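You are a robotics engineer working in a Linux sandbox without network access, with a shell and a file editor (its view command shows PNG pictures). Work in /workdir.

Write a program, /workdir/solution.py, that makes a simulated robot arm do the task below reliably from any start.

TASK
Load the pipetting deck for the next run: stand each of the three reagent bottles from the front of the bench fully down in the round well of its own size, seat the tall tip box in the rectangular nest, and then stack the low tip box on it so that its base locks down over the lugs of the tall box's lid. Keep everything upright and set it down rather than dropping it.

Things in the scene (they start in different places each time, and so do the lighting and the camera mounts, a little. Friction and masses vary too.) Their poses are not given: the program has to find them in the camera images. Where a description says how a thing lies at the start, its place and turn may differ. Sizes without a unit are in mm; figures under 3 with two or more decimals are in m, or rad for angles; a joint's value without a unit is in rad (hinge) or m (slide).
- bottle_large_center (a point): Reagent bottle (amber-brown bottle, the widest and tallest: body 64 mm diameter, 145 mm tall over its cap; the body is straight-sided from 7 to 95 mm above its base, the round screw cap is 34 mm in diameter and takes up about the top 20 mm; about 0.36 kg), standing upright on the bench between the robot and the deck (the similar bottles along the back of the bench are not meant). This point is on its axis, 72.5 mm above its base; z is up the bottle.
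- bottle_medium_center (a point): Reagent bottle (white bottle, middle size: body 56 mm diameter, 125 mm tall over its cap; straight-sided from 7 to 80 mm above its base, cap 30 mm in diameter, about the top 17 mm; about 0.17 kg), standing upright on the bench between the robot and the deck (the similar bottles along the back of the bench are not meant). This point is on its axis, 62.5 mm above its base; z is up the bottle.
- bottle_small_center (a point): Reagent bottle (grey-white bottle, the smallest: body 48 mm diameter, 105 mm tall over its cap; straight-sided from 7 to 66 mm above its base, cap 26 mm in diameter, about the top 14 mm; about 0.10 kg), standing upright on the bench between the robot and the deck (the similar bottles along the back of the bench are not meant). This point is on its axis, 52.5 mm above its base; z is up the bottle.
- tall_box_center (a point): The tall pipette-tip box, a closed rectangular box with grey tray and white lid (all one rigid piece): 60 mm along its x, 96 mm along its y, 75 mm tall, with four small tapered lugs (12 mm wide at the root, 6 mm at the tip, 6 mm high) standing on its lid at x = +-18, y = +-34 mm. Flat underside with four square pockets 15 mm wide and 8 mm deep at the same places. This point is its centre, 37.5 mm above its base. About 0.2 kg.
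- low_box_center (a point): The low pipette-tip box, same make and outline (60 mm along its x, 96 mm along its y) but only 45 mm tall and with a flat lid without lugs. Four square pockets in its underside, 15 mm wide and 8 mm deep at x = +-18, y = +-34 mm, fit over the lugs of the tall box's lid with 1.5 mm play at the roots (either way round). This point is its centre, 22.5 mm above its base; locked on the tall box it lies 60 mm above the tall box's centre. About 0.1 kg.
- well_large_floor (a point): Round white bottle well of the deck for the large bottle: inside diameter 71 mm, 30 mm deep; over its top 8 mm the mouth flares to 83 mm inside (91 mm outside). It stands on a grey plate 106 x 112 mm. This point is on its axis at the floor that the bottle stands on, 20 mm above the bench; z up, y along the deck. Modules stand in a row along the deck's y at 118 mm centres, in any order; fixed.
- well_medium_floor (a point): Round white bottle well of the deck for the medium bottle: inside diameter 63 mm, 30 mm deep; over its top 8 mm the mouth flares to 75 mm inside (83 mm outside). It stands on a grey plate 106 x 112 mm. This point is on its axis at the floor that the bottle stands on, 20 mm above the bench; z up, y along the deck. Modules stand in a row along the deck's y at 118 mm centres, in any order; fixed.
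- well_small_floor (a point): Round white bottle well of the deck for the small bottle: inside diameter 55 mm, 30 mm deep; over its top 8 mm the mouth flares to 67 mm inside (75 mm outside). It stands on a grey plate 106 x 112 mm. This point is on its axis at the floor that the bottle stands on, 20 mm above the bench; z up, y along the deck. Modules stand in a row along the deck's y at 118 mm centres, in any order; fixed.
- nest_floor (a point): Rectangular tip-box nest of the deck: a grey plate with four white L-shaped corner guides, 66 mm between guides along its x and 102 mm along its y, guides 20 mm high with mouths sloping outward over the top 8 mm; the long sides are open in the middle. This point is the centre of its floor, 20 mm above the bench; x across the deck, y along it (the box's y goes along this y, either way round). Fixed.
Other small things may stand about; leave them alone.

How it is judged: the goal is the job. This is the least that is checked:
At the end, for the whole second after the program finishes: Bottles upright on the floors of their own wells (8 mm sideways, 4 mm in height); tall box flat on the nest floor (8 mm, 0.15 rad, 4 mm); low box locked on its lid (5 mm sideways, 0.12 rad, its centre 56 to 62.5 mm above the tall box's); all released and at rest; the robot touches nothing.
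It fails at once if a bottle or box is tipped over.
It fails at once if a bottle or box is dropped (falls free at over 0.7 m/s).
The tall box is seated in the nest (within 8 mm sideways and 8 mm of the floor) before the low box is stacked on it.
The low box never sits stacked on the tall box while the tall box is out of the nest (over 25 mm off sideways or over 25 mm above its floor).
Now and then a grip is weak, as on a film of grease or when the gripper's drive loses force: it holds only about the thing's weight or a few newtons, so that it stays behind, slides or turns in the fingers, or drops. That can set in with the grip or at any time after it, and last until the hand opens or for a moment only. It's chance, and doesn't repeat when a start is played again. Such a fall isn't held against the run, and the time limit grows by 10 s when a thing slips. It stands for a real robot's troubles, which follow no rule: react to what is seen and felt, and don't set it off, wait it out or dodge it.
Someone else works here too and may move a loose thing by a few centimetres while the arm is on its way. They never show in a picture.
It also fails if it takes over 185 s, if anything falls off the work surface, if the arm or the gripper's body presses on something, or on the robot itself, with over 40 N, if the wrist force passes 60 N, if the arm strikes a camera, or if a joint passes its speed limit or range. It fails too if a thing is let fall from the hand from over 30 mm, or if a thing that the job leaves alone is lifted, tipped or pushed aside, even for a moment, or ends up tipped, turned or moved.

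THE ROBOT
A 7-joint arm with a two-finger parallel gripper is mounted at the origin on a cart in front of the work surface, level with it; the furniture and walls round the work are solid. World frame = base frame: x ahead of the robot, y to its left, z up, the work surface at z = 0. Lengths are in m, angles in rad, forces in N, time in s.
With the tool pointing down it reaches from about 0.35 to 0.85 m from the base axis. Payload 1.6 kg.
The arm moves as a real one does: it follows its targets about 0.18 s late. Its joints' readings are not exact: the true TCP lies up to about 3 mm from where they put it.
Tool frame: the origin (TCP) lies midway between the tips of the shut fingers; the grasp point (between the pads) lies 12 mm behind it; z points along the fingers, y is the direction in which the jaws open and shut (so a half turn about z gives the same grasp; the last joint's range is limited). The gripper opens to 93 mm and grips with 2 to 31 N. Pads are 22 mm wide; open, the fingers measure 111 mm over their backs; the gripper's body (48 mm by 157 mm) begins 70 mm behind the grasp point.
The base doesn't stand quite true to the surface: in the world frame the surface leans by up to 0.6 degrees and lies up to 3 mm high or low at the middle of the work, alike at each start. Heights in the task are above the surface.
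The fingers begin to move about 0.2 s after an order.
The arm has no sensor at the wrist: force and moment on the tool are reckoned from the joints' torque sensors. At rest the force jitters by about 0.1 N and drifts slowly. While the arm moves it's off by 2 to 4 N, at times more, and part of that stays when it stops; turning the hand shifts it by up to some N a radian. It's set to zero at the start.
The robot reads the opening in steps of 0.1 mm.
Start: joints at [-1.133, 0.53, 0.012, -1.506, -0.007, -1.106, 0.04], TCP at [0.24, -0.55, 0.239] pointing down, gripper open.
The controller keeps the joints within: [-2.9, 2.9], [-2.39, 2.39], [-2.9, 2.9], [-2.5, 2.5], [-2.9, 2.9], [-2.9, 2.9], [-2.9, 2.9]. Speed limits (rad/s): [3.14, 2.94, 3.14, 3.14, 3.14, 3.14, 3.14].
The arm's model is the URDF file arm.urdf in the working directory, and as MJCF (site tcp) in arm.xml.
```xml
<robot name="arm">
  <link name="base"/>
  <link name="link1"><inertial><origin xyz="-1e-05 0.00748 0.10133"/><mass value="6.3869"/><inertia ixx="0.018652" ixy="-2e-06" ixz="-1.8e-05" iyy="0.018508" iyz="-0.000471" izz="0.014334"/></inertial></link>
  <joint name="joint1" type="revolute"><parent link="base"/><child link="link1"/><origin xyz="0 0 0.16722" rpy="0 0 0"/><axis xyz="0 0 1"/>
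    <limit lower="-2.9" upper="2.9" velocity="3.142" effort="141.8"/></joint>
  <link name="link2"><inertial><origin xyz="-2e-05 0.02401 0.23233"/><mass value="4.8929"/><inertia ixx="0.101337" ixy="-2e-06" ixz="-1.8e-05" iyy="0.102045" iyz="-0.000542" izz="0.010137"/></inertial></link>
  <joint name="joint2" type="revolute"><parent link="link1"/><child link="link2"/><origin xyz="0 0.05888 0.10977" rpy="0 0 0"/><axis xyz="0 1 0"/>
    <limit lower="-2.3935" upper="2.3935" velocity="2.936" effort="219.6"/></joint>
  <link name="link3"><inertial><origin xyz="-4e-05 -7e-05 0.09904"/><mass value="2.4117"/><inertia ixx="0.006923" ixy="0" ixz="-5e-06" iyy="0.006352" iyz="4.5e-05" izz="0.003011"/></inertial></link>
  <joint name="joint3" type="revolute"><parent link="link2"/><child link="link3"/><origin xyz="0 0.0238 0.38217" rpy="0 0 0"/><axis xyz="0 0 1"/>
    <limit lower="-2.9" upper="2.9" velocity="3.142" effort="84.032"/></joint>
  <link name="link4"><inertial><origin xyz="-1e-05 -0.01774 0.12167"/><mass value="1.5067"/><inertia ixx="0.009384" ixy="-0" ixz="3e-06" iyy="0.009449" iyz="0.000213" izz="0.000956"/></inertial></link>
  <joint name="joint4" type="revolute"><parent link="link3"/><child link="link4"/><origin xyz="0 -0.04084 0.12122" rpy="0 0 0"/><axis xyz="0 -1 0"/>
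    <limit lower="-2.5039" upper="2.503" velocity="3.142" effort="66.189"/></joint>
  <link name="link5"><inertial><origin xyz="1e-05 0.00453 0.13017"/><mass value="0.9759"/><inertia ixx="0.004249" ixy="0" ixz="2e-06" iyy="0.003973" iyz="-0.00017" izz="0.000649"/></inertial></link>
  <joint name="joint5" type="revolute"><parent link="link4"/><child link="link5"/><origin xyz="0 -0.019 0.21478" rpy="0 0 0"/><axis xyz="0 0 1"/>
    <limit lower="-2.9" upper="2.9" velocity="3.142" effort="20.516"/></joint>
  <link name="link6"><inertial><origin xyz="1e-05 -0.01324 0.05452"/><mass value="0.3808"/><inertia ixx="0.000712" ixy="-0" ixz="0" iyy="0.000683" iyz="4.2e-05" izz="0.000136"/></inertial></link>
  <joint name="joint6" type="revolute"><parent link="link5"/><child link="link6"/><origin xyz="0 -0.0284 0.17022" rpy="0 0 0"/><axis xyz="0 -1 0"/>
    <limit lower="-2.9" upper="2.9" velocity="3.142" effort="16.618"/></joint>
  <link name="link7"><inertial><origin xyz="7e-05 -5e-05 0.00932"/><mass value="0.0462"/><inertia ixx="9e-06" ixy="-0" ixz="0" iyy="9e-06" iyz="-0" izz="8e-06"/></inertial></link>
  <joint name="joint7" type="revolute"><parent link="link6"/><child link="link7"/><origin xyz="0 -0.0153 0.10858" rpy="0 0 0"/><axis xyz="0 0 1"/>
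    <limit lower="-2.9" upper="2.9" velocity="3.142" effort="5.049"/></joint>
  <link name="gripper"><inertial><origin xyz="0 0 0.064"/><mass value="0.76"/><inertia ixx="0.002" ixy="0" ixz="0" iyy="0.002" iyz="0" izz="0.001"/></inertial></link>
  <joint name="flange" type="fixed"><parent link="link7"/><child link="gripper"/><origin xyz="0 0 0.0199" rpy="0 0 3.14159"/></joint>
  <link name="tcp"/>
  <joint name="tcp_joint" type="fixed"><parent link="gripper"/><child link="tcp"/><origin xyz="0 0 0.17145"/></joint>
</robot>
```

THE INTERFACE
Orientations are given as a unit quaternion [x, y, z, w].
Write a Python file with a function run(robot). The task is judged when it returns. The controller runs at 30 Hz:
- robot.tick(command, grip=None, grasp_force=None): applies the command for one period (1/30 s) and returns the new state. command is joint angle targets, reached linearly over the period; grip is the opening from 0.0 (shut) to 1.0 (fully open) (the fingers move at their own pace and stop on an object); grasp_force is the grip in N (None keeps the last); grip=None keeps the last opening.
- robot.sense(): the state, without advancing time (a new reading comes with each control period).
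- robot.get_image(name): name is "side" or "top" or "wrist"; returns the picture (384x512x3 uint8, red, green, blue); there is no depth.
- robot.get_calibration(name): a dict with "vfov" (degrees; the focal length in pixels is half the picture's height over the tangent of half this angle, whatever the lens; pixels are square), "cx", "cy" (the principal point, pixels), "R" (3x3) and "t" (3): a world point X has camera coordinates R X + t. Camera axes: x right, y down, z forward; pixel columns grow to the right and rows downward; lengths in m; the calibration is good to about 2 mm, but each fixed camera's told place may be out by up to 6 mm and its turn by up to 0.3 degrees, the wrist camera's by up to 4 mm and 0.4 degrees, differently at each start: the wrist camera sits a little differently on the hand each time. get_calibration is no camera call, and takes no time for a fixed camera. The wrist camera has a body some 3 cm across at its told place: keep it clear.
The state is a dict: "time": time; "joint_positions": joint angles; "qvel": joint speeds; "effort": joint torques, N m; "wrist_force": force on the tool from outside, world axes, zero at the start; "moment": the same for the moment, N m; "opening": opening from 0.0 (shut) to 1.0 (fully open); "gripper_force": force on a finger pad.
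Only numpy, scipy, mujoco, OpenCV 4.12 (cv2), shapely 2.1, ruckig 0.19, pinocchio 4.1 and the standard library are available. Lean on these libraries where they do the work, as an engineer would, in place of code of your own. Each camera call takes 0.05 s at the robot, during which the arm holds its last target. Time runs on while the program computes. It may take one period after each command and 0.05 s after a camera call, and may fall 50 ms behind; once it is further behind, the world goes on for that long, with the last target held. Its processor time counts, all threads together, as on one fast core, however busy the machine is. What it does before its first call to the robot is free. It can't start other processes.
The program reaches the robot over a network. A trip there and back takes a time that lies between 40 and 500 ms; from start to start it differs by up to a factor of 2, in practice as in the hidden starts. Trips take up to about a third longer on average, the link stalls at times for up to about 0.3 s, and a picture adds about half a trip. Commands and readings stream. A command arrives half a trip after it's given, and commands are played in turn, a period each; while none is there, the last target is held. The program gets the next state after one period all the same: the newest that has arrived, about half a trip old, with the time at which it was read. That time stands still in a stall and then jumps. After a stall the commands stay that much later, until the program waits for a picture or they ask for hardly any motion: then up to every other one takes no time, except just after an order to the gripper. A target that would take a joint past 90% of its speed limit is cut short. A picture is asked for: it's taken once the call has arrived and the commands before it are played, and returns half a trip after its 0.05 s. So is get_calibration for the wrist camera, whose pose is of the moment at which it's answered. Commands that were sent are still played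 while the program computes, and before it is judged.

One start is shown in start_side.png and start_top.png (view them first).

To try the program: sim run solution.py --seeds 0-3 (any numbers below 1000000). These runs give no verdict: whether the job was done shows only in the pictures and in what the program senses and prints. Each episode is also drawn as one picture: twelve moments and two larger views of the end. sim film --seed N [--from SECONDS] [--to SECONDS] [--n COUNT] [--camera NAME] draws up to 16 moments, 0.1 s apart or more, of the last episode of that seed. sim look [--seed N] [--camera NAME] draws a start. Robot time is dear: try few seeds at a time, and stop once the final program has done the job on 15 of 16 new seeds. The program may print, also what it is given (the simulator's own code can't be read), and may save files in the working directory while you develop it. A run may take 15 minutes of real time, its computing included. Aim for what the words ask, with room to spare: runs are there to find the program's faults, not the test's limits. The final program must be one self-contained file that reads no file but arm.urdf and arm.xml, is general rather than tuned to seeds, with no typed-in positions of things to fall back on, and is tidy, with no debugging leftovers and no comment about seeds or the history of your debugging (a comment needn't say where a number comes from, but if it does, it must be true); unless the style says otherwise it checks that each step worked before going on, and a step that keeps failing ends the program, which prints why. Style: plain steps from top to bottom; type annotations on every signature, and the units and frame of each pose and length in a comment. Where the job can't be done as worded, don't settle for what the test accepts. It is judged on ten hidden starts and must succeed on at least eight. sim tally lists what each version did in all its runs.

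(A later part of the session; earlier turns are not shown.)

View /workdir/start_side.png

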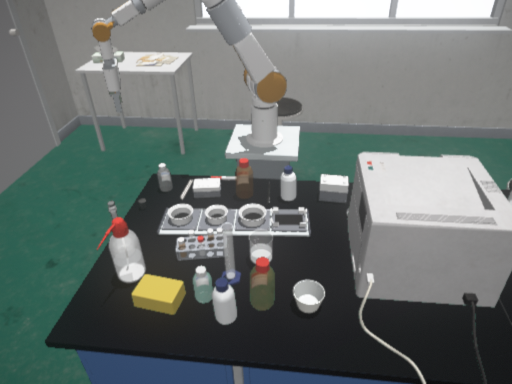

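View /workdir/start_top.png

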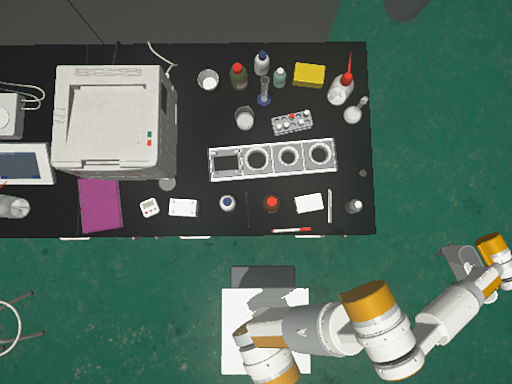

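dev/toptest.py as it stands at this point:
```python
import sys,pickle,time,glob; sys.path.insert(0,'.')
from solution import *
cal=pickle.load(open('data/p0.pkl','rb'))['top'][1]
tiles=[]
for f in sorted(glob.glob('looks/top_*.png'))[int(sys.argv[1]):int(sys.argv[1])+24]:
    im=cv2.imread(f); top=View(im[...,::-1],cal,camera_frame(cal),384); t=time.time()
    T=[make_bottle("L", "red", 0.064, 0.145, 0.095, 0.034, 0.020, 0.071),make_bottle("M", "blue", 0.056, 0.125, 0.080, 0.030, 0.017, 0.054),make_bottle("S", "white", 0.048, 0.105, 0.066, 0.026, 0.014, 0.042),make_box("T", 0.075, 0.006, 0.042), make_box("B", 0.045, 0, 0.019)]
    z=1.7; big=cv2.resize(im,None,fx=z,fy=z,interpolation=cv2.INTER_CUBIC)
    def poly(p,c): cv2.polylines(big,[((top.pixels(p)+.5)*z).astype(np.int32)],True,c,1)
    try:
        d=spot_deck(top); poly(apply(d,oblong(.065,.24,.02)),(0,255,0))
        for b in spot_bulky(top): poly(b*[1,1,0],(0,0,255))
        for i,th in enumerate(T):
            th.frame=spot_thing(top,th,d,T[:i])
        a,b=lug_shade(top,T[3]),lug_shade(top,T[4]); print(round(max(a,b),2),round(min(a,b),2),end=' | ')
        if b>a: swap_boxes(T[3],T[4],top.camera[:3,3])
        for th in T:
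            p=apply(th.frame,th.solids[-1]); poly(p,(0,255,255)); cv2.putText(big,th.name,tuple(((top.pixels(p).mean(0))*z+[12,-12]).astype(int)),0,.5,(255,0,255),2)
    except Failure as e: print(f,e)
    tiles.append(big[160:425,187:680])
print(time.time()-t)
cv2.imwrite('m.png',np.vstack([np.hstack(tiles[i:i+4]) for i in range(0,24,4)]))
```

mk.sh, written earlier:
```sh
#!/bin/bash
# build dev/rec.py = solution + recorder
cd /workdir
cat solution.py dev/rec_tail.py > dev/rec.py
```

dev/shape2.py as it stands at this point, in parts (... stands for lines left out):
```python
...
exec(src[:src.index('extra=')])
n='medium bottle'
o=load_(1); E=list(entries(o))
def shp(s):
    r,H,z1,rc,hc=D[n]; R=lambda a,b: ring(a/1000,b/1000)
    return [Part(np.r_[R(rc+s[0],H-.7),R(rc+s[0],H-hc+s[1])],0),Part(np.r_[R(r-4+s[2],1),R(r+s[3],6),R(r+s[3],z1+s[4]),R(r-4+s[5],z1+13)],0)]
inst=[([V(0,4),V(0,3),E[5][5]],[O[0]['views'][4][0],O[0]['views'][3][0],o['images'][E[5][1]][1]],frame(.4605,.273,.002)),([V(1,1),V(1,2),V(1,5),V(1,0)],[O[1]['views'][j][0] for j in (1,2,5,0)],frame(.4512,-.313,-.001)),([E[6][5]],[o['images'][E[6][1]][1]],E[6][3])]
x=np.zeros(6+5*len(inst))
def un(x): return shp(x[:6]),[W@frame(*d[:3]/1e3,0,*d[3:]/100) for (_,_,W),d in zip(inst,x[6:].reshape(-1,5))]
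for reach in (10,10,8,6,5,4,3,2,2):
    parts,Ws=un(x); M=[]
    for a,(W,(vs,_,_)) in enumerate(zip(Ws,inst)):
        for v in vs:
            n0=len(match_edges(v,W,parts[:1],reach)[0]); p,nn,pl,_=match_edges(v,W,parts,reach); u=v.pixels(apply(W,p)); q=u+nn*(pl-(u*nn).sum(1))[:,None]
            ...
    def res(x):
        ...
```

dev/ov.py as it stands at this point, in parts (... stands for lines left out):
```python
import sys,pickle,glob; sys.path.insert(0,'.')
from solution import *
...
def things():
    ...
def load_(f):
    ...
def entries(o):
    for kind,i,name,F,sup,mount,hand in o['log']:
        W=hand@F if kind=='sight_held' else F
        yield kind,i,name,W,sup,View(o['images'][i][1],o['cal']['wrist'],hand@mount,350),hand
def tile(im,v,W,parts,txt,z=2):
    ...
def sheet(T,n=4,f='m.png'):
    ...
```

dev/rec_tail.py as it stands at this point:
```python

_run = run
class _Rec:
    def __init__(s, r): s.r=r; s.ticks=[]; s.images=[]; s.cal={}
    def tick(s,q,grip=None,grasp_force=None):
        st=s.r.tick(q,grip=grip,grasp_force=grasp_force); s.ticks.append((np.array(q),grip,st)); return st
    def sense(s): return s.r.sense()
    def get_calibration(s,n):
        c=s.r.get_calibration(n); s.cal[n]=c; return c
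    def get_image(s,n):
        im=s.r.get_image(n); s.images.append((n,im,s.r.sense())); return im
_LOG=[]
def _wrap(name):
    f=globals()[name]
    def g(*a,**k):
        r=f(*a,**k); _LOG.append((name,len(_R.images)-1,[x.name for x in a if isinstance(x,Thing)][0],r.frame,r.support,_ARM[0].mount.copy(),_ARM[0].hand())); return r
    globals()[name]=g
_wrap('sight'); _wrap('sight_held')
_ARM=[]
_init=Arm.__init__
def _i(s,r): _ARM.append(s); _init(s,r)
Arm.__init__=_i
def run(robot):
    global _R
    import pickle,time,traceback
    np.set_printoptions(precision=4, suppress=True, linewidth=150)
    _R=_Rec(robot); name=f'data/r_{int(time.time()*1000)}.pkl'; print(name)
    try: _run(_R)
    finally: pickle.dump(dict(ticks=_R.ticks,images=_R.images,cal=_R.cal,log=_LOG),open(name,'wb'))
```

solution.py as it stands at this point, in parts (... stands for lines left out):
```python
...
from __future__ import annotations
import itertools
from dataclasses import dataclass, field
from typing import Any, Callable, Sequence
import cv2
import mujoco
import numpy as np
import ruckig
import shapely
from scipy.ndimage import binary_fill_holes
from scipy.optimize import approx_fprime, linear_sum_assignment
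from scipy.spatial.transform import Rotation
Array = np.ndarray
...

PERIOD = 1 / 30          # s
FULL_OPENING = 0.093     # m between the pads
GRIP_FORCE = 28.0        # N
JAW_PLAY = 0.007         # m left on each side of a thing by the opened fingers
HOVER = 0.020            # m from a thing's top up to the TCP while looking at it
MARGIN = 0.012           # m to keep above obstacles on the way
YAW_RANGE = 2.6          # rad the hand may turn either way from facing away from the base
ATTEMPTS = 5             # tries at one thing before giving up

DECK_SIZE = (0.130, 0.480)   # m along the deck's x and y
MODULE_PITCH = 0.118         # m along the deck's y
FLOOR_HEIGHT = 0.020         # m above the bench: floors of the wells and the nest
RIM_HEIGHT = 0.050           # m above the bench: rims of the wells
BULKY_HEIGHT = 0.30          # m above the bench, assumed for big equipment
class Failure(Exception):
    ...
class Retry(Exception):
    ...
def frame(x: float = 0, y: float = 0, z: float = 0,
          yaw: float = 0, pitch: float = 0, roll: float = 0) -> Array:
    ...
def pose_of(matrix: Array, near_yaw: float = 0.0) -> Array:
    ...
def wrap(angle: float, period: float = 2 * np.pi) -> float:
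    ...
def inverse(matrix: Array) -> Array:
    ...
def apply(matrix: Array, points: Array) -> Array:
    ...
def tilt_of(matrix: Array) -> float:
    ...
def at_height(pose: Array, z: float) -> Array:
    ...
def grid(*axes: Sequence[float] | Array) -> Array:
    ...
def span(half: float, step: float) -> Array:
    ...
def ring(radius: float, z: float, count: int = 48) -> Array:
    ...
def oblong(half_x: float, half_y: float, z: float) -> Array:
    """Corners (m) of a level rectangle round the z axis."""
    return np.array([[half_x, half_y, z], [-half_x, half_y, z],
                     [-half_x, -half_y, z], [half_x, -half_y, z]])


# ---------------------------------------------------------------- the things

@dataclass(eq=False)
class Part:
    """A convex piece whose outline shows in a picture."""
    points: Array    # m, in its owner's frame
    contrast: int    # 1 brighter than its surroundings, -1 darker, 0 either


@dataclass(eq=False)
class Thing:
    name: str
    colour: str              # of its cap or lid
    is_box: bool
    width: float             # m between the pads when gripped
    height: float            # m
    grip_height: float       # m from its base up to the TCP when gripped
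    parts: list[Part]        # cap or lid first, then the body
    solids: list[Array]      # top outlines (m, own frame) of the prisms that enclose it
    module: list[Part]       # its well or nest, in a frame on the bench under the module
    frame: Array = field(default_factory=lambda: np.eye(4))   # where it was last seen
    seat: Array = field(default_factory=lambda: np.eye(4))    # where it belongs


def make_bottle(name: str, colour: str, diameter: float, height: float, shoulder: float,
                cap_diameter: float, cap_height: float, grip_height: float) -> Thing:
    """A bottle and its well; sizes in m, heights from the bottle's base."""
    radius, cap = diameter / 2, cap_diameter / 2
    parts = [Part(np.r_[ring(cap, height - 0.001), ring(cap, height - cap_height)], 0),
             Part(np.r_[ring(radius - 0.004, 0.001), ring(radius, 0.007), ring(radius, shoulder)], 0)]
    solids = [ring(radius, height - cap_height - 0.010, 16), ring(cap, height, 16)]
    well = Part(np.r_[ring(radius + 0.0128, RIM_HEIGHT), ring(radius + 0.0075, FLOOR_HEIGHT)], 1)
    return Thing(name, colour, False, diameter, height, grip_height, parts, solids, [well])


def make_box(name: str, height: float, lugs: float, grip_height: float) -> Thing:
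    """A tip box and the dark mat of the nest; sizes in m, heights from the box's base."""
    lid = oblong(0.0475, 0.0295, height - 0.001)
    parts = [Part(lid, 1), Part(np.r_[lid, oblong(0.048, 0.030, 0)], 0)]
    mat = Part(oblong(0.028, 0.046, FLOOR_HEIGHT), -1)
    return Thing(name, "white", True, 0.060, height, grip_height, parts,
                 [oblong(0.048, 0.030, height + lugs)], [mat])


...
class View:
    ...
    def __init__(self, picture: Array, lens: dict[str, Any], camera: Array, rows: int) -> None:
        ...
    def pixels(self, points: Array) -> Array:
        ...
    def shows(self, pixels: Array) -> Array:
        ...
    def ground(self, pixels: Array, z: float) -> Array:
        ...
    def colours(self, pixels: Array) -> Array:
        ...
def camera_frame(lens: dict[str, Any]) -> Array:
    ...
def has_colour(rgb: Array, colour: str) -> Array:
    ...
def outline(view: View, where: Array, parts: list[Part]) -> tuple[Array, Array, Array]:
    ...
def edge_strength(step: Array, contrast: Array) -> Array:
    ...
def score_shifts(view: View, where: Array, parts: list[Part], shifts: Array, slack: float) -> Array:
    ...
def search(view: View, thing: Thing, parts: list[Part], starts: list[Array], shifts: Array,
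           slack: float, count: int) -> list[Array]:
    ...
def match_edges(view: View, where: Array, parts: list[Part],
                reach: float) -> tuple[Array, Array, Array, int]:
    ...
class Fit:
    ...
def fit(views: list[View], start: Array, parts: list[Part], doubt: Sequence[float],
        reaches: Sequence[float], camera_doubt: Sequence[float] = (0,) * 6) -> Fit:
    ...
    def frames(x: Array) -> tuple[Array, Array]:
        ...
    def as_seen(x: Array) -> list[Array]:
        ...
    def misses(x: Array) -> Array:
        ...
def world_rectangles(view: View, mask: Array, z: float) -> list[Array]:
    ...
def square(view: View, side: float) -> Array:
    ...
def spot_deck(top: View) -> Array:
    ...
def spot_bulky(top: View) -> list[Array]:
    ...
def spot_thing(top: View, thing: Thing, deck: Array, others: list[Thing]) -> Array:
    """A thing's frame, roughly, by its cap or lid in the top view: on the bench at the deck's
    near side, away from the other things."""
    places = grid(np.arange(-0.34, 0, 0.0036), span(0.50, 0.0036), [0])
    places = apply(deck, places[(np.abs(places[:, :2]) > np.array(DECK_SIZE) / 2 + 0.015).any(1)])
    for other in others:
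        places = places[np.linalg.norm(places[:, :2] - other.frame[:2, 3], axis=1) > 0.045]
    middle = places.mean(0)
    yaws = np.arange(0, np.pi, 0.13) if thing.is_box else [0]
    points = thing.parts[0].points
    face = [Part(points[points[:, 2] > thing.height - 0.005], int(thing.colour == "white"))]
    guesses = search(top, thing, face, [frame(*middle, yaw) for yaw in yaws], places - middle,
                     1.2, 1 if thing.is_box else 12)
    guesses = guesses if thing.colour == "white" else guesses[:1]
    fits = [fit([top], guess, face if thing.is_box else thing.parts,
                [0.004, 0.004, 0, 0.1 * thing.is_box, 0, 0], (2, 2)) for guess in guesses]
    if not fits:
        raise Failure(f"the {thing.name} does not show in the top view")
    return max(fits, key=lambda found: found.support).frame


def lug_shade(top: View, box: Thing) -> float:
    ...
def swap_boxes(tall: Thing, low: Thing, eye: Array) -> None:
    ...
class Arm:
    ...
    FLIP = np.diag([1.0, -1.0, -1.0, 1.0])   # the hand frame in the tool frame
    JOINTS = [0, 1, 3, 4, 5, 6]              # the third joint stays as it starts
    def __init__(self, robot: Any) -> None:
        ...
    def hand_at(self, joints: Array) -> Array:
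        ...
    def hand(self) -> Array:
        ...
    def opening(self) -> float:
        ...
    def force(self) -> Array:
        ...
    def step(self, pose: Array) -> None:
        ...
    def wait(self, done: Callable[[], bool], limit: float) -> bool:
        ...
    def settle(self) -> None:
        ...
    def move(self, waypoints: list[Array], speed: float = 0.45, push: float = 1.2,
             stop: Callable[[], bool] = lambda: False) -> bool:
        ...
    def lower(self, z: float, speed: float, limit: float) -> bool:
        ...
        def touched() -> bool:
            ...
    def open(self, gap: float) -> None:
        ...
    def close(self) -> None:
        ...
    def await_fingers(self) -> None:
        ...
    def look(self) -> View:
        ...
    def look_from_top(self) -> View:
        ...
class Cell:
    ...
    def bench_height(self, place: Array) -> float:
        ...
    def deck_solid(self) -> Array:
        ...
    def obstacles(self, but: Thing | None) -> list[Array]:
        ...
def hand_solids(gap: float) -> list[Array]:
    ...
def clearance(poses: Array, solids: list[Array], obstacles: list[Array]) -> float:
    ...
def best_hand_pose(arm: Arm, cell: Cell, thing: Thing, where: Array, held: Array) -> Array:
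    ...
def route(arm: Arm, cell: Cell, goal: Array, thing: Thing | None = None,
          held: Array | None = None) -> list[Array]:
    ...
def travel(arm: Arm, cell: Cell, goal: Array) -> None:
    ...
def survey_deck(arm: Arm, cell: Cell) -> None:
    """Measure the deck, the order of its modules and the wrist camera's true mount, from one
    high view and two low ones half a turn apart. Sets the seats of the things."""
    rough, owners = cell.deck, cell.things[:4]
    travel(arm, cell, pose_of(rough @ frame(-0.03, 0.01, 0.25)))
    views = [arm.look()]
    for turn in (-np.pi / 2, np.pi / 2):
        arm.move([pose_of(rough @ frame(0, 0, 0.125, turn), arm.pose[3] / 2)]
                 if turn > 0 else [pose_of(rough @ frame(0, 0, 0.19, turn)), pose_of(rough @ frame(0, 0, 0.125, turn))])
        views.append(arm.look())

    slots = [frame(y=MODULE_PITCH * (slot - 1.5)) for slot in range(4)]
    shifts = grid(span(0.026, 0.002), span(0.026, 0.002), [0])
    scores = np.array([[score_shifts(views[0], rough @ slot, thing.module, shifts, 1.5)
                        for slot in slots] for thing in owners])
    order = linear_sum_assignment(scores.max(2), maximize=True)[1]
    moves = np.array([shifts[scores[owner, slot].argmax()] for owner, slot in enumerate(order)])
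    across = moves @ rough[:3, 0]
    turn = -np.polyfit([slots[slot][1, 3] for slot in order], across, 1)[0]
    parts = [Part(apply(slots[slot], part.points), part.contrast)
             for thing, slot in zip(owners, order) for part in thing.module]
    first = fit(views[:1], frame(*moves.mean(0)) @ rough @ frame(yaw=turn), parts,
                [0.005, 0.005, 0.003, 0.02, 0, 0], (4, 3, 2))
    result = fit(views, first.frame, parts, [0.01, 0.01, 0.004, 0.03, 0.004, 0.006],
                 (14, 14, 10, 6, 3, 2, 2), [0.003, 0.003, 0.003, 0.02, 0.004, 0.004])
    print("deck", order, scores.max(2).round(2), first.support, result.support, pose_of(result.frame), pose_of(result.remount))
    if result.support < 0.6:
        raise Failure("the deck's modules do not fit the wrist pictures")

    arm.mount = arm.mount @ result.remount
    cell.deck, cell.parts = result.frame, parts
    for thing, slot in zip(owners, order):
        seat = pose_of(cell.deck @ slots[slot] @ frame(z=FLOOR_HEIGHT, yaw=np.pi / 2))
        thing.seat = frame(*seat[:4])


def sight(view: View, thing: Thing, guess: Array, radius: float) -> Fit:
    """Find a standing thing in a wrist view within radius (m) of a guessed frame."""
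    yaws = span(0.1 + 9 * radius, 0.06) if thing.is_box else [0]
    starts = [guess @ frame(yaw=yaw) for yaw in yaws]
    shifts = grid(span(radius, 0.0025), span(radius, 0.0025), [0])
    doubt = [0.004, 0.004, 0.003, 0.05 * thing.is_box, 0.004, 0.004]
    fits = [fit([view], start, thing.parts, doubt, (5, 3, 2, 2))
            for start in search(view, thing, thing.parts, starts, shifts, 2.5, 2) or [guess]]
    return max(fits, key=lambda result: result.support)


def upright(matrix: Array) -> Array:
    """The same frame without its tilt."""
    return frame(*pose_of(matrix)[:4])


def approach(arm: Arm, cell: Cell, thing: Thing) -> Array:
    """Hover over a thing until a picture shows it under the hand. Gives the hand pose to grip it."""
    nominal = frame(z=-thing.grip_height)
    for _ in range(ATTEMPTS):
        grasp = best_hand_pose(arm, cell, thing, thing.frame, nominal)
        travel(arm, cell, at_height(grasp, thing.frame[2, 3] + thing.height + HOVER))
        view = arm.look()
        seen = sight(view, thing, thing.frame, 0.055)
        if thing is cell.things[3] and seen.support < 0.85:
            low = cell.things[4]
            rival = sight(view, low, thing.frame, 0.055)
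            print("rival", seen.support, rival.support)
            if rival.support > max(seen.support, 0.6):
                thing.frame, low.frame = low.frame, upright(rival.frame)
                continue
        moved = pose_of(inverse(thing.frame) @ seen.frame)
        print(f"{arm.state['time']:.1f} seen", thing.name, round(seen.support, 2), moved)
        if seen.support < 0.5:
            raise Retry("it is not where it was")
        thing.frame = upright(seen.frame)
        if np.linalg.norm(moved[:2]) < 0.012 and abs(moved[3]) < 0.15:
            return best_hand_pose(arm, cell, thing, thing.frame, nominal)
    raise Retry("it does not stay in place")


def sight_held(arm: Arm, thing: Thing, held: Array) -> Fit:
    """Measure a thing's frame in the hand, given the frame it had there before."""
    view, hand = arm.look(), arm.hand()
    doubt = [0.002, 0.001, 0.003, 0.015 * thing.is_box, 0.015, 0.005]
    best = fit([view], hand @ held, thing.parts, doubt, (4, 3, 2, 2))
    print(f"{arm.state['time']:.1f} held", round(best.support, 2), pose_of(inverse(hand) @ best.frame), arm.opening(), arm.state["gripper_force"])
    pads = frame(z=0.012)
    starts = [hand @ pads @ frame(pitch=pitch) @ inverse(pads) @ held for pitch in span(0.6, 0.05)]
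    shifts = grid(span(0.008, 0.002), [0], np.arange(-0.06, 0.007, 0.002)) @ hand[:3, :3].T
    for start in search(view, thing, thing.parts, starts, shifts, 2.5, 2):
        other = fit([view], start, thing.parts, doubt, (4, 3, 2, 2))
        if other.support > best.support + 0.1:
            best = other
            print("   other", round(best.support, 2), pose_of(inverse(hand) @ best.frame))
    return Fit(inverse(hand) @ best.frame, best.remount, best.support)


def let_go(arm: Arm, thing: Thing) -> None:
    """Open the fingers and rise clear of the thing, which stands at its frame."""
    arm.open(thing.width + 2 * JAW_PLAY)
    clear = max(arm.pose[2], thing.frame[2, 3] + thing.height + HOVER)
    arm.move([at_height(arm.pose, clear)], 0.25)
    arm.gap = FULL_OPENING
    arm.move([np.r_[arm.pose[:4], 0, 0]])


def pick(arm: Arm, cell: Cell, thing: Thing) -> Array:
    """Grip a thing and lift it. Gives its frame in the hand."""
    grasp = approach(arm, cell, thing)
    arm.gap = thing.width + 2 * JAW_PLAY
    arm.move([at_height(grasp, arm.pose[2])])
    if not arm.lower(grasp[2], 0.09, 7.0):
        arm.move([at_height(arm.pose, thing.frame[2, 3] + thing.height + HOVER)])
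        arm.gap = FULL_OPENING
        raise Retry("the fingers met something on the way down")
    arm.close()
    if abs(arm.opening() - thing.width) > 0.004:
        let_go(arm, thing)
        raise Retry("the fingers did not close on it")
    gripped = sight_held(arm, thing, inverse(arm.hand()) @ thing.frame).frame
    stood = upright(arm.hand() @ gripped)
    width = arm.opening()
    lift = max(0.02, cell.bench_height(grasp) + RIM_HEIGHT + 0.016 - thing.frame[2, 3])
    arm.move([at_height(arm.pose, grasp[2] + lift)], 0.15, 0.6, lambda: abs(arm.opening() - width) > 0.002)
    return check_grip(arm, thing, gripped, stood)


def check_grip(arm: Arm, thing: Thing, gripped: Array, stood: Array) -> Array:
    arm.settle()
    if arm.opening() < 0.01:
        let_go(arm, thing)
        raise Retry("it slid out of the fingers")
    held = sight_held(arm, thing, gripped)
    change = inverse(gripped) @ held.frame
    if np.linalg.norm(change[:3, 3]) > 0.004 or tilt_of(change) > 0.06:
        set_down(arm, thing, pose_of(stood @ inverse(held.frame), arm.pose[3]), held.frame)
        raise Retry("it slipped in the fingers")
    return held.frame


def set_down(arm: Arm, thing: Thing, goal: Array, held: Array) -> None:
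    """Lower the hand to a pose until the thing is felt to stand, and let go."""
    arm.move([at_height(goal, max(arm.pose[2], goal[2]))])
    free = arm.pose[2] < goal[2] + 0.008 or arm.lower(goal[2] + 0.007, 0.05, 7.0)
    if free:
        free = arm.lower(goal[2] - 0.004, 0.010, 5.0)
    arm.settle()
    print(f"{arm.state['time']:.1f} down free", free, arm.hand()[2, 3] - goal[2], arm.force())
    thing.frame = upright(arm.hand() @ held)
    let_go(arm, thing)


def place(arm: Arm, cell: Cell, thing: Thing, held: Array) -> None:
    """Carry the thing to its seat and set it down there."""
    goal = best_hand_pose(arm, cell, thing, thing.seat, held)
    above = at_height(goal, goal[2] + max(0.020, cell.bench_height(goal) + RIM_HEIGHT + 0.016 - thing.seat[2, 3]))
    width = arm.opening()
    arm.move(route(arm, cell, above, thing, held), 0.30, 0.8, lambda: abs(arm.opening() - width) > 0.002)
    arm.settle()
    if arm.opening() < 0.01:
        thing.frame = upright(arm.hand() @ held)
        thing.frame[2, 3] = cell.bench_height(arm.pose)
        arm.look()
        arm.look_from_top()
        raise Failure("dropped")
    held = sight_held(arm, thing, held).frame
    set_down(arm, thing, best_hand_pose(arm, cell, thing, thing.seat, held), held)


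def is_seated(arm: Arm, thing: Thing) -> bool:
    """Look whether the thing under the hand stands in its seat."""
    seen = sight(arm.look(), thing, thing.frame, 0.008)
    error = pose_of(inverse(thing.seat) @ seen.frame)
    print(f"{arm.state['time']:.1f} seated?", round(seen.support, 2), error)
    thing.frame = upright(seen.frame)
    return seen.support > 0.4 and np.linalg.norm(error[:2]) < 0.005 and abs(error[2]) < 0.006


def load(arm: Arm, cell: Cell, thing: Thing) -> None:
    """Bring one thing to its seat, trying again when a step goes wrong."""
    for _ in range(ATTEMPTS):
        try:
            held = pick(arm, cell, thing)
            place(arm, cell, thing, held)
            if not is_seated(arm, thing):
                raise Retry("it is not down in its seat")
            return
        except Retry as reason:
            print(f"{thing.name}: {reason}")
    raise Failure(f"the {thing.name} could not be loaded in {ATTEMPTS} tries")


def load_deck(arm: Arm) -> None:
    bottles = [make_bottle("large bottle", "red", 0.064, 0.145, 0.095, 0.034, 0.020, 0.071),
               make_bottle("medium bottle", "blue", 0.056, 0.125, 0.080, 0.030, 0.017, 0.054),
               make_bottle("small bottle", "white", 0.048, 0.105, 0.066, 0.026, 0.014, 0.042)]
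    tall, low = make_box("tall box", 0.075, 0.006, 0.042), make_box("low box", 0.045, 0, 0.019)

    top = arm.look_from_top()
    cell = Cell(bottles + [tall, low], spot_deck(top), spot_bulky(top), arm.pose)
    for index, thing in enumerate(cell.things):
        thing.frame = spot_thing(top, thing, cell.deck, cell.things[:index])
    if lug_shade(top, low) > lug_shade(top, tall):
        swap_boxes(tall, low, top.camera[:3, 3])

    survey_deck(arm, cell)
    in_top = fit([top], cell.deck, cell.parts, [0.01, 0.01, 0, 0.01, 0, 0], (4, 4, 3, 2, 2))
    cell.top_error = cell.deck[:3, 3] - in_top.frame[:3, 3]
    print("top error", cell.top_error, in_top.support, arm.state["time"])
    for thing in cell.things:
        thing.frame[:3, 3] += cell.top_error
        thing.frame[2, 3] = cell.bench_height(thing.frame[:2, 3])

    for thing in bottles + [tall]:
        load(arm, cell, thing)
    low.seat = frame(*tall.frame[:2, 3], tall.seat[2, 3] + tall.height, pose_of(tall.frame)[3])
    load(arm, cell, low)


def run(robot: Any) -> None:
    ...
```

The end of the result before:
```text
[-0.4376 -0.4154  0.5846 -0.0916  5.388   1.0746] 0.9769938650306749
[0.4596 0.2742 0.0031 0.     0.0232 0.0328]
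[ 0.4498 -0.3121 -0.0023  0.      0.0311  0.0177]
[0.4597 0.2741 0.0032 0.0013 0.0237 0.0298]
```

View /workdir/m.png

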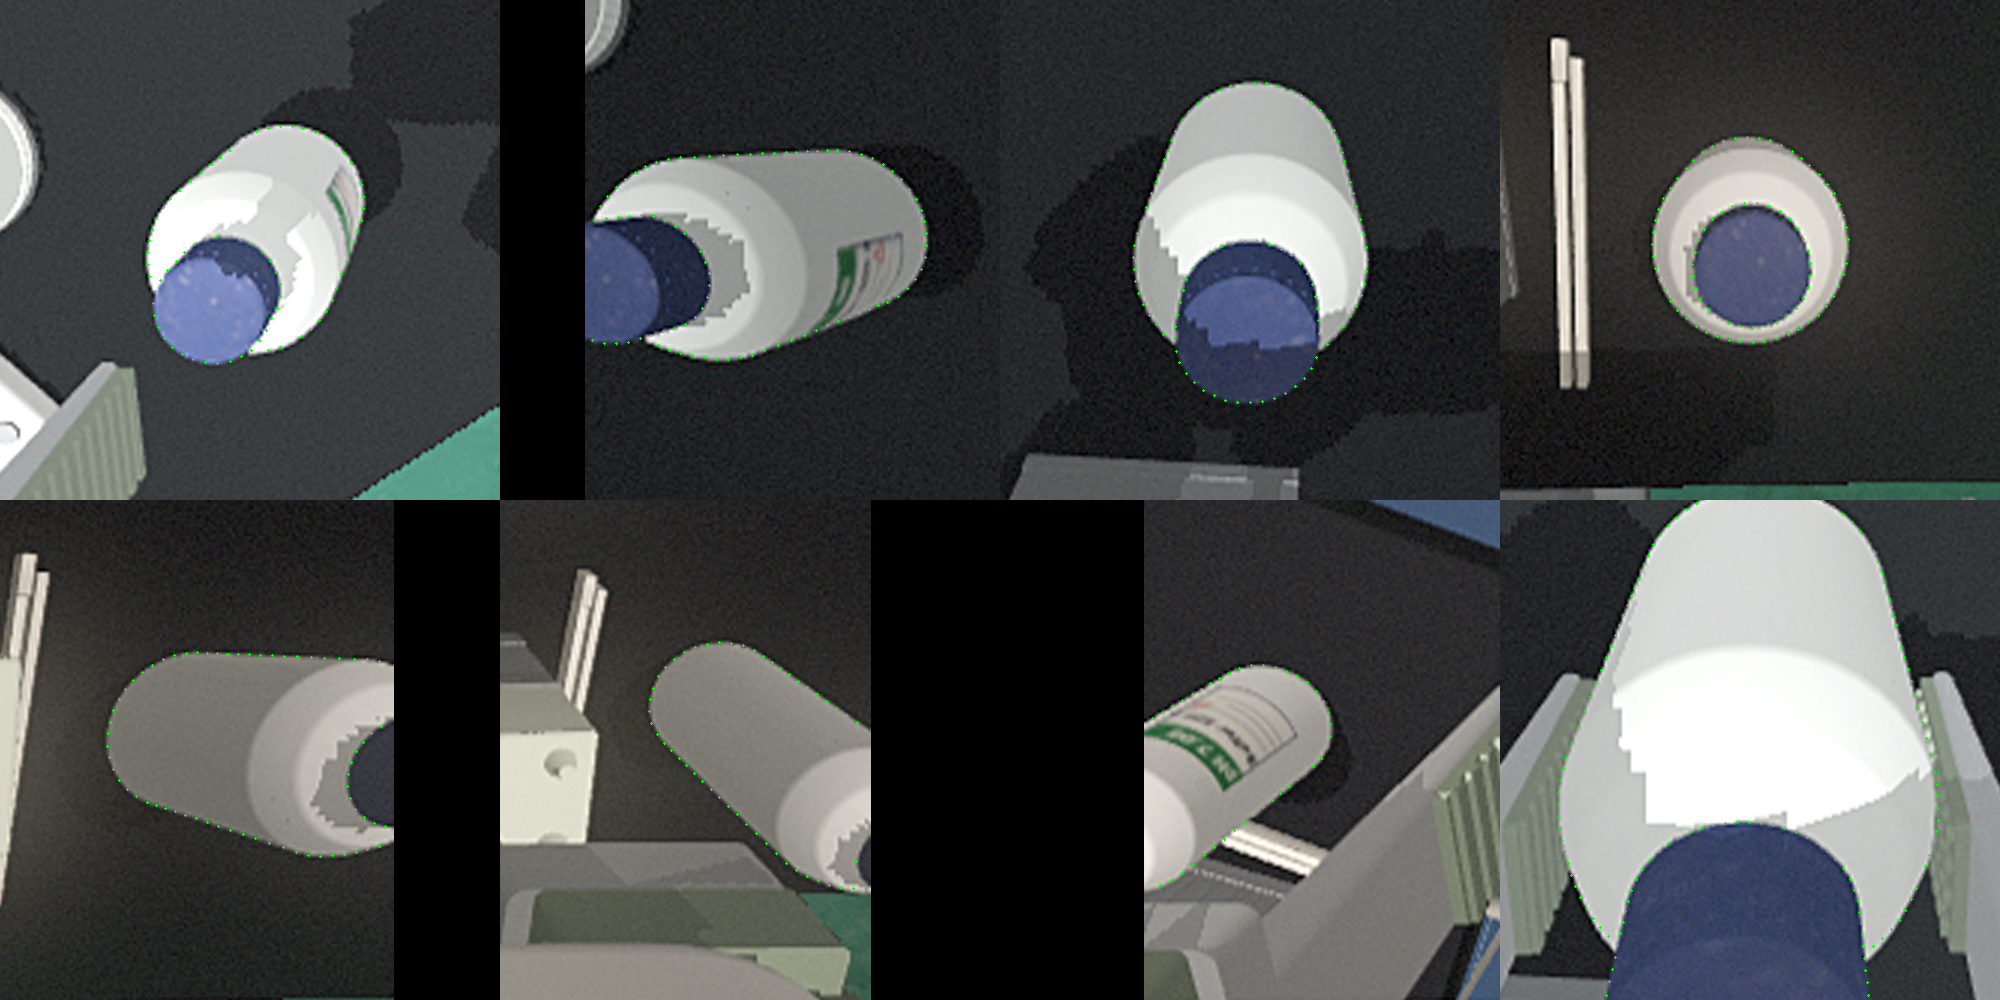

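```bash
cd /workdir; python - <<'E'
s=open('dev/shape2.py').read()
a=s.index("inst=["); b=s.index("x=np.zeros")
s=s[:a]+'''n=sys.argv[1]+' bottle'
inst=[([V(k,i) for i in vs],[O[k]['views'][i][0] for i in vs],frame(*p,.002)) for k,vs,p in G[n]]
inst+=[([e[5]],[o['images'][e[1]][1]],e[3]) for e in E[:2] if e[2]==n]
'''+s[b:]
open('dev/shape3.py','w').write(s)
E
python dev/shape3.py large; python dev/shape3.py small
```

```text
[-0.3945 -1.1425 -0.     -0.2451  3.872   0.2127] 0.9476923076923077
[ 0.5126 -0.0119  0.0009  0.     -0.0014 -0.0112]
[ 0.4501  0.2811  0.003   0.     -0.0057 -0.0089]
[ 0.5123 -0.0115  0.0009 -0.     -0.0003 -0.0093]
[ 0.5126 -0.0116  0.0015 -0.     -0.0027 -0.0105]
[-0.7696 -2.7806  0.     -0.156   4.6838  0.3992] 0.9312796208530806
[ 0.4752 -0.0923  0.0016  0.      0.0134 -0.0176]
[ 0.4535  0.1504  0.0022  0.      0.0186 -0.0151]
```

```bash
cd /workdir; python - <<'E'
s=open('solution.py').read()
a=s.index("    radius, cap = diameter / 2"); b=s.index("    solids = [ring(radius")
s=s[:a]+'''    radius, cap = diameter / 2, cap_diameter / 2
    cap_profile = [(cap - 0.0005, height - 0.0007), (cap - 0.0005, height - cap_height - 0.0012)]
    body_profile = [(radius - 0.0037, 0.001), (radius - 0.0002, 0.006),
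                    (radius - 0.0002, shoulder + 0.0045), (radius - 0.0035, shoulder + 0.013)]
    parts = [Part(np.vstack([ring(*circle) for circle in profile]), 0)
             for profile in (cap_profile, body_profile)]
'''+s[b:]
s=s.replace('''    seat: Array = field(default_factory=lambda: np.eye(4))    # where it belongs
''','''    seat: Array = field(default_factory=lambda: np.eye(4))    # where it belongs
    skew: Array = field(default_factory=lambda: np.eye(4))    # its visible shell, in its own frame
''')
s=s.replace('''def make_box(''','''def make_things() -> list[Thing]:
    return [make_bottle("large bottle", "red", 0.064, 0.145, 0.095, 0.034, 0.020, 0.071),
            make_bottle("medium bottle", "blue", 0.056, 0.125, 0.080, 0.030, 0.017, 0.054),
            make_bottle("small bottle", "white", 0.048, 0.105, 0.066, 0.026, 0.014, 0.042),
            make_box("tall box", 0.075, 0.006, 0.042), make_box("low box", 0.045, 0, 0.019)]


def make_box(''')
s=s.replace("np.arange(-0.34, 0, 0.0036), span(0.50, 0.0036)","np.arange(-0.34, 0.06, 0.0036), span(0.50, 0.0036)")
a=s.index("def sight(view"); 
s=s[:a]+'''def sight(view: View, thing: Thing, guess: Array, radius: float) -> Fit:
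    """Find the shell of a standing thing in a wrist view, within radius (m) of a guessed frame."""
    yaws = span(0.06 + 9 * radius, 0.06) if thing.is_box else [0]
    starts = [guess @ frame(yaw=yaw) @ thing.skew for yaw in yaws]
    shifts = grid(span(radius, 0.0025), span(radius, 0.0025), [0])
    lean = 0.005 if thing.is_box else 0.03
    doubt = [0.004, 0.004, 0.003, 0.05 * thing.is_box, lean, lean]
    fits = [fit([view], start, thing.parts, doubt, (6, 5, 3, 2, 2))
            for start in [guess @ thing.skew] + search(view, thing, thing.parts, starts, shifts, 2.5, 2)]
    return max(fits, key=lambda result: result.support)


def note(thing: Thing, shell: Array) -> Array:
    """Record where a standing thing was seen; gives its shift as a pose in its former frame.
    A bottle's shell looks a little askew, so the bottle is taken to stand upright through
    the shell's middle."""
    middle = apply(shell, np.array([0, 0, thing.height / 2]))
    before, thing.frame = thing.frame, frame(*middle - [0, 0, thing.height / 2], pose_of(shell)[3])
    if not thing.is_box:
        thing.skew = inverse(thing.frame) @ shell
    return pose_of(inverse(before) @ thing.frame)


def upright(matrix: Array) -> Array:
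    """The same frame without its tilt."""
    return frame(*pose_of(matrix)[:4])


def approach(arm: Arm, cell: Cell, thing: Thing) -> Array:
    """Hover over a thing until a picture shows it under the hand. Gives the hand pose to grip it."""
    nominal = frame(z=-thing.grip_height)
    for _ in range(ATTEMPTS):
        grasp = best_hand_pose(arm, cell, thing, thing.frame, nominal)
        travel(arm, cell, at_height(grasp, thing.frame[2, 3] + thing.height + HOVER))
        view = arm.look()
        seen = sight(view, thing, thing.frame, 0.055)
        if thing is cell.things[3] and seen.support < 0.75:
            low = cell.things[4]
            rival = sight(view, low, thing.frame, 0.055)
            print("rival", seen.support, rival.support)
            if rival.support > max(seen.support, 0.7):
                thing.frame, low.frame = low.frame, upright(rival.frame)
                continue
        if seen.support < 0.5:
            raise Retry("it is not where it was")
        moved = note(thing, seen.frame)
        print(f"{arm.state['time']:.1f} seen", thing.name, round(seen.support, 2), moved, round(tilt_of(seen.frame), 3))
        if np.linalg.norm(moved[:2]) < 0.012 and abs(moved[3]) < 0.15:
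            return best_hand_pose(arm, cell, thing, thing.frame, nominal)
    raise Retry("it does not stay in place")


def sight_held(arm: Arm, thing: Thing, held: Array) -> Fit:
    """Measure a thing's frame in the hand, given the frame it had there before."""
    view, hand = arm.look(), arm.hand()
    doubt = [0.002, 0.002, 0.002, 0.02 * thing.is_box, 0.01, 0.01]
    best = fit([view], hand @ held @ thing.skew, thing.parts, doubt, (4, 3, 2, 2))
    print(f"{arm.state['time']:.1f} held", round(best.support, 2), pose_of(inverse(hand) @ best.frame @ inverse(thing.skew)), round(arm.opening(), 4), round(arm.state["gripper_force"], 1))
    pads = frame(z=0.012)
    starts = [hand @ pads @ frame(pitch=pitch) @ inverse(pads) @ held @ thing.skew for pitch in span(0.6, 0.05)]
    shifts = grid(span(0.008, 0.002), [0], np.arange(-0.06, 0.007, 0.002)) @ hand[:3, :3].T
    for start in search(view, thing, thing.parts, starts, shifts, 2.5, 2):
        other = fit([view], start, thing.parts, doubt, (4, 3, 2, 2))
        if other.support > best.support + 0.1:
            best = other
            print("   other", round(best.support, 2), pose_of(inverse(hand) @ best.frame @ inverse(thing.skew)))
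    return Fit(inverse(hand) @ best.frame @ inverse(thing.skew), best.remount, best.support)


def let_go(arm: Arm, thing: Thing) -> None:
    """Open the fingers and rise clear of the thing, which stands at its frame."""
    arm.open(thing.width + 2 * JAW_PLAY)
    clear = max(arm.pose[2], thing.frame[2, 3] + thing.height + HOVER)
    arm.move([at_height(arm.pose, clear)], 0.25)
    arm.gap = FULL_OPENING
    arm.move([np.r_[arm.pose[:4], 0, 0]])


def pick(arm: Arm, cell: Cell, thing: Thing) -> Array:
    """Grip a thing and lift it. Gives its frame in the hand."""
    grasp = approach(arm, cell, thing)
    arm.gap = thing.width + 2 * JAW_PLAY
    arm.move([at_height(grasp, arm.pose[2])])
    if not arm.lower(grasp[2], 0.09, 7.0):
        let_go(arm, thing)
        raise Retry("the fingers met something on the way down")
    seen = sight(arm.look(), thing, thing.frame, 0.02)
    moved = note(thing, seen.frame)
    print(f"{arm.state['time']:.1f} between", round(seen.support, 2), moved, round(tilt_of(seen.frame), 3))
    if np.linalg.norm(moved[:2]) > 0.005:
        let_go(arm, thing)
        raise Retry("it has been moved")
    arm.close()
    if abs(arm.opening() - thing.width) > 0.005:
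        let_go(arm, thing)
        raise Retry("the fingers did not close on it")
    gripped = inverse(arm.hand()) @ thing.frame
    width = arm.opening()
    lift = max(0.02, cell.bench_height(grasp) + CARRY_HEIGHT - thing.frame[2, 3])
    arm.move([at_height(arm.pose, grasp[2] + lift)], 0.15, 0.6, lambda: abs(arm.opening() - width) > 0.002)
    arm.settle()
    if arm.opening() < 0.01:
        let_go(arm, thing)
        raise Retry("it slid out of the fingers")
    held = sight_held(arm, thing, gripped).frame
    change = inverse(gripped) @ held
    if np.linalg.norm(change[:3, 3]) > 0.005 or tilt_of(change) > 0.06:
        set_down(arm, thing, pose_of(thing.frame @ inverse(held), arm.pose[3]), held)
        raise Retry("it slipped in the fingers")
    return held


def set_down(arm: Arm, thing: Thing, goal: Array, held: Array) -> None:
    """Lower the hand to a pose until the thing is felt to stand, and let go."""
    arm.move([at_height(goal, max(arm.pose[2], goal[2]))])
    free = arm.pose[2] < goal[2] + 0.008 or arm.lower(goal[2] + 0.007, 0.05, 7.0)
    if free:
        free = arm.lower(goal[2] - 0.004, 0.010, 5.0)
    arm.settle()
    print(f"{arm.state['time']:.1f} down free", free, round(arm.hand()[2, 3] - goal[2], 4), arm.force())
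    thing.frame = upright(arm.hand() @ held)
    let_go(arm, thing)


def place(arm: Arm, cell: Cell, thing: Thing, held: Array) -> None:
    """Carry the thing to its seat and set it down there."""
    goal = best_hand_pose(arm, cell, thing, thing.seat, held)
    above = at_height(goal, goal[2] + max(0.020, cell.bench_height(goal) + CARRY_HEIGHT - thing.seat[2, 3]))
    width = arm.opening()
    arm.move(route(arm, cell, above, thing, held), 0.25, 0.7, lambda: abs(arm.opening() - width) > 0.002)
    arm.settle()
    if abs(arm.opening() - width) > 0.002:
        print("opening changed", arm.state["time"], arm.opening())
        arm.await_fingers()
    if arm.opening() < 0.01:
        thing.frame = upright(arm.hand() @ held)
        thing.frame[2, 3] = cell.bench_height(arm.pose)
        let_go(arm, thing)
        raise Retry("it fell")
    held = sight_held(arm, thing, held).frame
    set_down(arm, thing, best_hand_pose(arm, cell, thing, thing.seat, held), held)


def is_seated(arm: Arm, thing: Thing) -> bool:
    """Look whether the thing under the hand stands in its seat."""
    seen = sight(arm.look(), thing, thing.frame, 0.008)
    note(thing, seen.frame)
    error = pose_of(inverse(thing.seat) @ thing.frame)
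    print(f"{arm.state['time']:.1f} seated?", round(seen.support, 2), error, round(tilt_of(seen.frame), 3))
    return seen.support > 0.4 and np.linalg.norm(error[:2]) < 0.005 and abs(error[2]) < 0.006


'''+s[s.index("def load(arm"):]
a=s.index("    bottles = [make_bottle(\"large"); b=s.index("    top = arm.look_from_top()\n    cell")
s=s[:a]+"    *bottles, tall, low = make_things()\n"+s[b:]
s=s.replace("YAW_RANGE = ","CARRY_HEIGHT = 0.080     # m from the bench up to the base of a carried thing, at the least\nYAW_RANGE = ")
s=s.replace('print("deck", order, scores.max(2).round(2),','print("deck", order,')
open('solution.py','w').write(s)
s=open('dev/ov.py').read()
s=s.replace("for kind,i,name,F,sup,mount,hand in o['log']:\n        W=hand@F if","for kind,i,name,F,sup,mount,hand,*sk in o['log']:\n        W=hand@F@(sk[0] if sk else np.eye(4)) if")
open('dev/ov.py','w').write(s)
s=open('dev/rec_tail.py').read()
s=s.replace("_ARM[0].hand()))","_ARM[0].hand(),[x.skew for x in a if isinstance(x,Thing)][0]))")
open('dev/rec_tail.py','w').write(s)
E
OMP_NUM_THREADS=1 python dev/toptest.py 24 && dev/mk.sh && sim run dev/rec.py --seeds 1-2
```

```text
0.09 0.01 | 0.08 0.01 | 0.1 0.0 | 0.05 0.0 | 0.08 -0.0 | 0.11 0.0 | 0.05 -0.0 | 0.1 -0.0 | 0.12 -0.0 | 0.07 -0.0 | 0.07 0.0 | 0.04 -0.0 | 0.07 0.0 | 0.06 0.0 | 0.05 0.0 | 0.07 -0.0 | 0.14 0.0 | 0.09 -0.0 | 0.08 0.01 | 0.05 -0.0 | 0.08 0.01 | 0.08 0.01 | 0.1 -0.0 | 0.09 0.0 | 1.309112548828125
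seed 1: ran (88.77 s, 2.66 s of it while the program computed)
  peaks (forces smoothed over 0.04 s; joint_speed as a share of its limit): {'wrist_N': 21.76, 'joint_speed': 0.48}
  printed:
    data/r_1799223517837.pkl
    deck [0 2 1 3] 0.9453781512605042 0.9174454828660437 [0.6347 0.0051 0.0016 0.0982 0.0013 0.0052] [ 0.0038 -0.0012 -0.0001  0.0083  0.0009  0.0025]
    top error [ 0.004  -0.0084 -0.0001] 0.9295774647887324 9.8833
    12.1 seen large bottle 1.0 [-0.0006 -0.0015 -0.0012  0.      0.      0.    ] 0.011
    14.5 between 0.97 [0.0002 0.     0.0003 0.     0.     0.    ] 0.012
    16.9 held 0.98 [ 0.      0.0003 -0.0703 -1.3958  0.0002 -0.0028] 0.0626 28.0
    21.6 held 0.99 [ 0.      0.0003 -0.0703 -1.3958  0.     -0.0033] 0.0626 28.0
    25.1 down free False -0.0012 [-5.0887 10.6615 13.5298]
    27.1 seated? 0.91 [ 0.0001 -0.0003 -0.0014 -1.6691  0.      0.    ] 0.011
    29.0 seen medium bottle 1.0 [-0.001  -0.0032 -0.0009  0.      0.      0.    ] 0.038
    31.6 between 0.98 [0.0003 0.0001 0.0002 0.     0.     0.    ] 0.038
    34.0 held 0.94 [ 0.0002 -0.0001 -0.054  -1.3957 -0.0049 -0.0011] 0.0543 27.8
    37.7 held 0.92 [ 0.     -0.0001 -0.0541 -1.3957 -0.0049 -0.0021] 0.0543 27.8
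    41.1 down free False -0.0001 [-6.8627 10.9329 20.4112]
    42.9 seated? 0.91 [-0.0007  0.0002 -0.0007 -1.6689  0.      0.    ] 0.034
    44.8 seen small bottle 0.9 [-0.0021 -0.0016  0.0003  0.      0.      0.    ] 0.025
    47.2 between 0.98 [ 0.0001  0.0003 -0.0001 -0.      0.      0.    ] 0.027
    49.6 held 0.91 [ 0.0003  0.0002 -0.0423 -1.3958 -0.0015 -0.0001] 0.0469 27.9
    52.3 held 0.86 [ 0.0002  0.0002 -0.0425 -1.3958 -0.002  -0.0003] 0.0469 27.9
    55.8 down free False -0.0005 [-6.6619 11.5339 18.5434]
    57.5 seated? 0.76 [ 0.0002 -0.0006 -0.0003 -1.6687  0.      0.    ] 0.009
    59.4 seen tall box 0.96 [-0.0009  0.0007 -0.0004  0.0213  0.      0.    ] 0.005
    61.8 between 0.89 [ 0.     -0.0002 -0.      0.0004  0.      0.    ] 0.005
    64.2 held 0.92 [ 0.0003  0.0002 -0.0425 -0.0003 -0.0067  0.0006] 0.0598 28.0
    67.6 held 0.89 [ 0.0002  0.0003 -0.0432  0.0025 -0.0067 -0.002 ] 0.0598 28.0
    71.3 down free False -0.0004 [-7.9035  5.578  16.0483]
    73.1 seated? 0.79 [ 0.0001 -0.0004 -0.     -0.0032  0.      0.    ] 0.006
    75.5 seen low box 0.97 [ 0.001   0.0001 -0.0003  0.0078  0.      0.    ] 0.003
    77.6 between 0.93 [-0.0002 -0.0003  0.0001 -0.0003  0.      0.    ] 0.003
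    80.0 held 0.94 [-0.0001  0.0002 -0.0191 -0.0007 -0.0034  0.001 ] 0.0598 28.0
    83.0 held 0.93 [-0.0003  0.0004 -0.0198  0.0011 -0.0028 -0.0001] 0.0598 28.0
    85.7 down free False -0.0003 [-7.6767  7.099  18.2322]
    87.3 seated? 0.95 [0.0003 0.0003 0.0001 0.0037 0.     0.    ] 0.003
    The deck is loaded.
seed 2: ran (102.17 s, 2.73 s of it while the program computed)
  peaks (forces smoothed over 0.04 s; joint_speed as a share of its limit): {'wrist_N': 29.17, 'joint_speed': 0.48}; upsets: ['bottle_large was moved 19 mm at 10.9 s']
  printed:
    data/r_1799223516564.pkl
    deck [1 2 3 0] 0.9702127659574468 0.9287878787878788 [ 0.6279  0.0216  0.0012 -0.0727  0.002   0.0052] [ 0.0008 -0.003  -0.0008  0.0011 -0.0022 -0.0002]
    top error [-0.0053 -0.0036 -0.    ] 0.9565217391304348 9.6
    11.6 seen large bottle 0.97 [ 0.0162 -0.0108 -0.0019  0.      0.      0.    ] 0.01
    13.5 seen large bottle 0.94 [ 0.0002 -0.0004  0.0001 -0.      0.      0.    ] 0.009
    15.6 between 0.87 [-0.0001  0.0002  0.0005  0.      0.      0.    ] 0.011
    large bottle: it slid out of the fingers
    19.5 seen large bottle 0.93 [-0.0009  0.0008 -0.0007 -0.      0.      0.    ] 0.01
    21.7 between 0.87 [0.     0.0001 0.0008 0.     0.     0.    ] 0.011
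    23.9 held 0.27 [ 0.0006  0.0003 -0.0704 -2.5347  0.007  -0.0043] 0.0317 14.7
       other 0.82 [ 0.0011  0.0009 -0.133  -2.5347  0.0061 -0.    ]
    25.5 down free True -0.004 [-2.5394 -1.2755  2.0142]
    large bottle: it slipped in the fingers
    27.2 seen large bottle 0.93 [-0.0011 -0.001   0.003  -0.      0.      0.    ] 0.009
    29.6 between 0.88 [-0.0001  0.0003  0.0009  0.      0.      0.    ] 0.011
    32.1 held 0.87 [ 0.0005  0.0003 -0.0699 -2.5343 -0.     -0.0009] 0.0624 28.0
    34.9 held 0.94 [ 0.0006  0.0004 -0.0697 -2.5343  0.0004 -0.0023] 0.0624 28.0
    38.5 down free False -0.001 [-6.1186  0.7633 16.9356]
    40.4 seated? 0.86 [ 0.0007  0.0004 -0.0018 -1.4977  0.      0.    ] 0.012
    42.5 seen medium bottle 1.0 [-0.0007  0.0043 -0.0014  0.      0.      0.    ] 0.043
    45.0 between 0.95 [ 0.0003  0.0003  0.0005 -0.      0.      0.    ] 0.039
    47.4 held 0.9 [ 0.0002  0.0002 -0.0535 -1.7494  0.0003  0.0004] 0.054 28.0
    51.1 held 0.86 [ 0.0002  0.0002 -0.0534 -1.7494  0.0006 -0.0006] 0.054 28.0
    54.4 down free False -0.0001 [-5.7787  1.3844 13.3235]
    56.4 seated? 0.82 [-0.0016 -0.0006 -0.0007 -1.4981  0.      0.    ] 0.019
    59.1 seen small bottle 0.92 [-0.0015  0.0016 -0.0001  0.      0.      0.    ] 0.026
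    61.5 between 0.96 [ 0.0004  0.0002 -0.0004 -0.      0.      0.    ] 0.025
    63.8 held 0.95 [ 0.0002  0.0003 -0.043  -0.1785 -0.0012  0.0014] 0.0469 28.0
    66.9 held 0.81 [ 0.0002  0.0002 -0.0431 -0.1785 -0.0022  0.0007] 0.0469 28.0
    70.3 down free False -0.0004 [-5.9632  1.2675 16.6942]
    72.0 seated? 0.68 [-0.0001 -0.0008 -0.001  -0.7119  0.      0.    ] 0.034
    73.9 seen tall box 0.95 [ 0.0025  0.0002 -0.0001  0.027   0.      0.    ] 0.005
    76.2 between 0.87 [ 0.     -0.0001 -0.0002  0.0005  0.      0.    ] 0.004
    78.6 held 0.82 [ 0.0002  0.0005 -0.0428 -0.0015 -0.005   0.0024] 0.0598 28.0
    81.5 held 0.87 [ 0.0001  0.0005 -0.0429  0.0021 -0.0047  0.0027] 0.0598 28.0
    85.1 down free False -0.0011 [-4.3688  3.6071 16.6141]
    86.8 seated? 0.91 [-0.0002 -0.0002 -0.0007  0.0005  0.      0.    ] 0.001
    89.1 seen low box 0.97 [ 0.0009 -0.     -0.0009  0.0067  0.      0.    ] 0.002
    91.1 between 0.93 [ 0.0001 -0.0003  0.0004  0.0006  0.      0.    ] 0.001
    93.4 held 0.93 [ 0.      0.0002 -0.019   0.0002 -0.0006  0.0004] 0.0598 28.0
    96.3 held 0.91 [-0.0002  0.0002 -0.0193  0.0017  0.0027 -0.0009] 0.0598 28.0
    99.2 down free False -0.001 [-4.98    2.1763 14.491 ]
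    100.7 seated? 0.91 [-0.0001 -0.0002 -0.0011 -0.0021  0.      0.    ] 0.001
    The deck is loaded.
seed 1 drawn, picture: /workdir/pics/film_7_1.png
seed 2 drawn, picture: /workdir/pics/film_7_2.png
2 run
```

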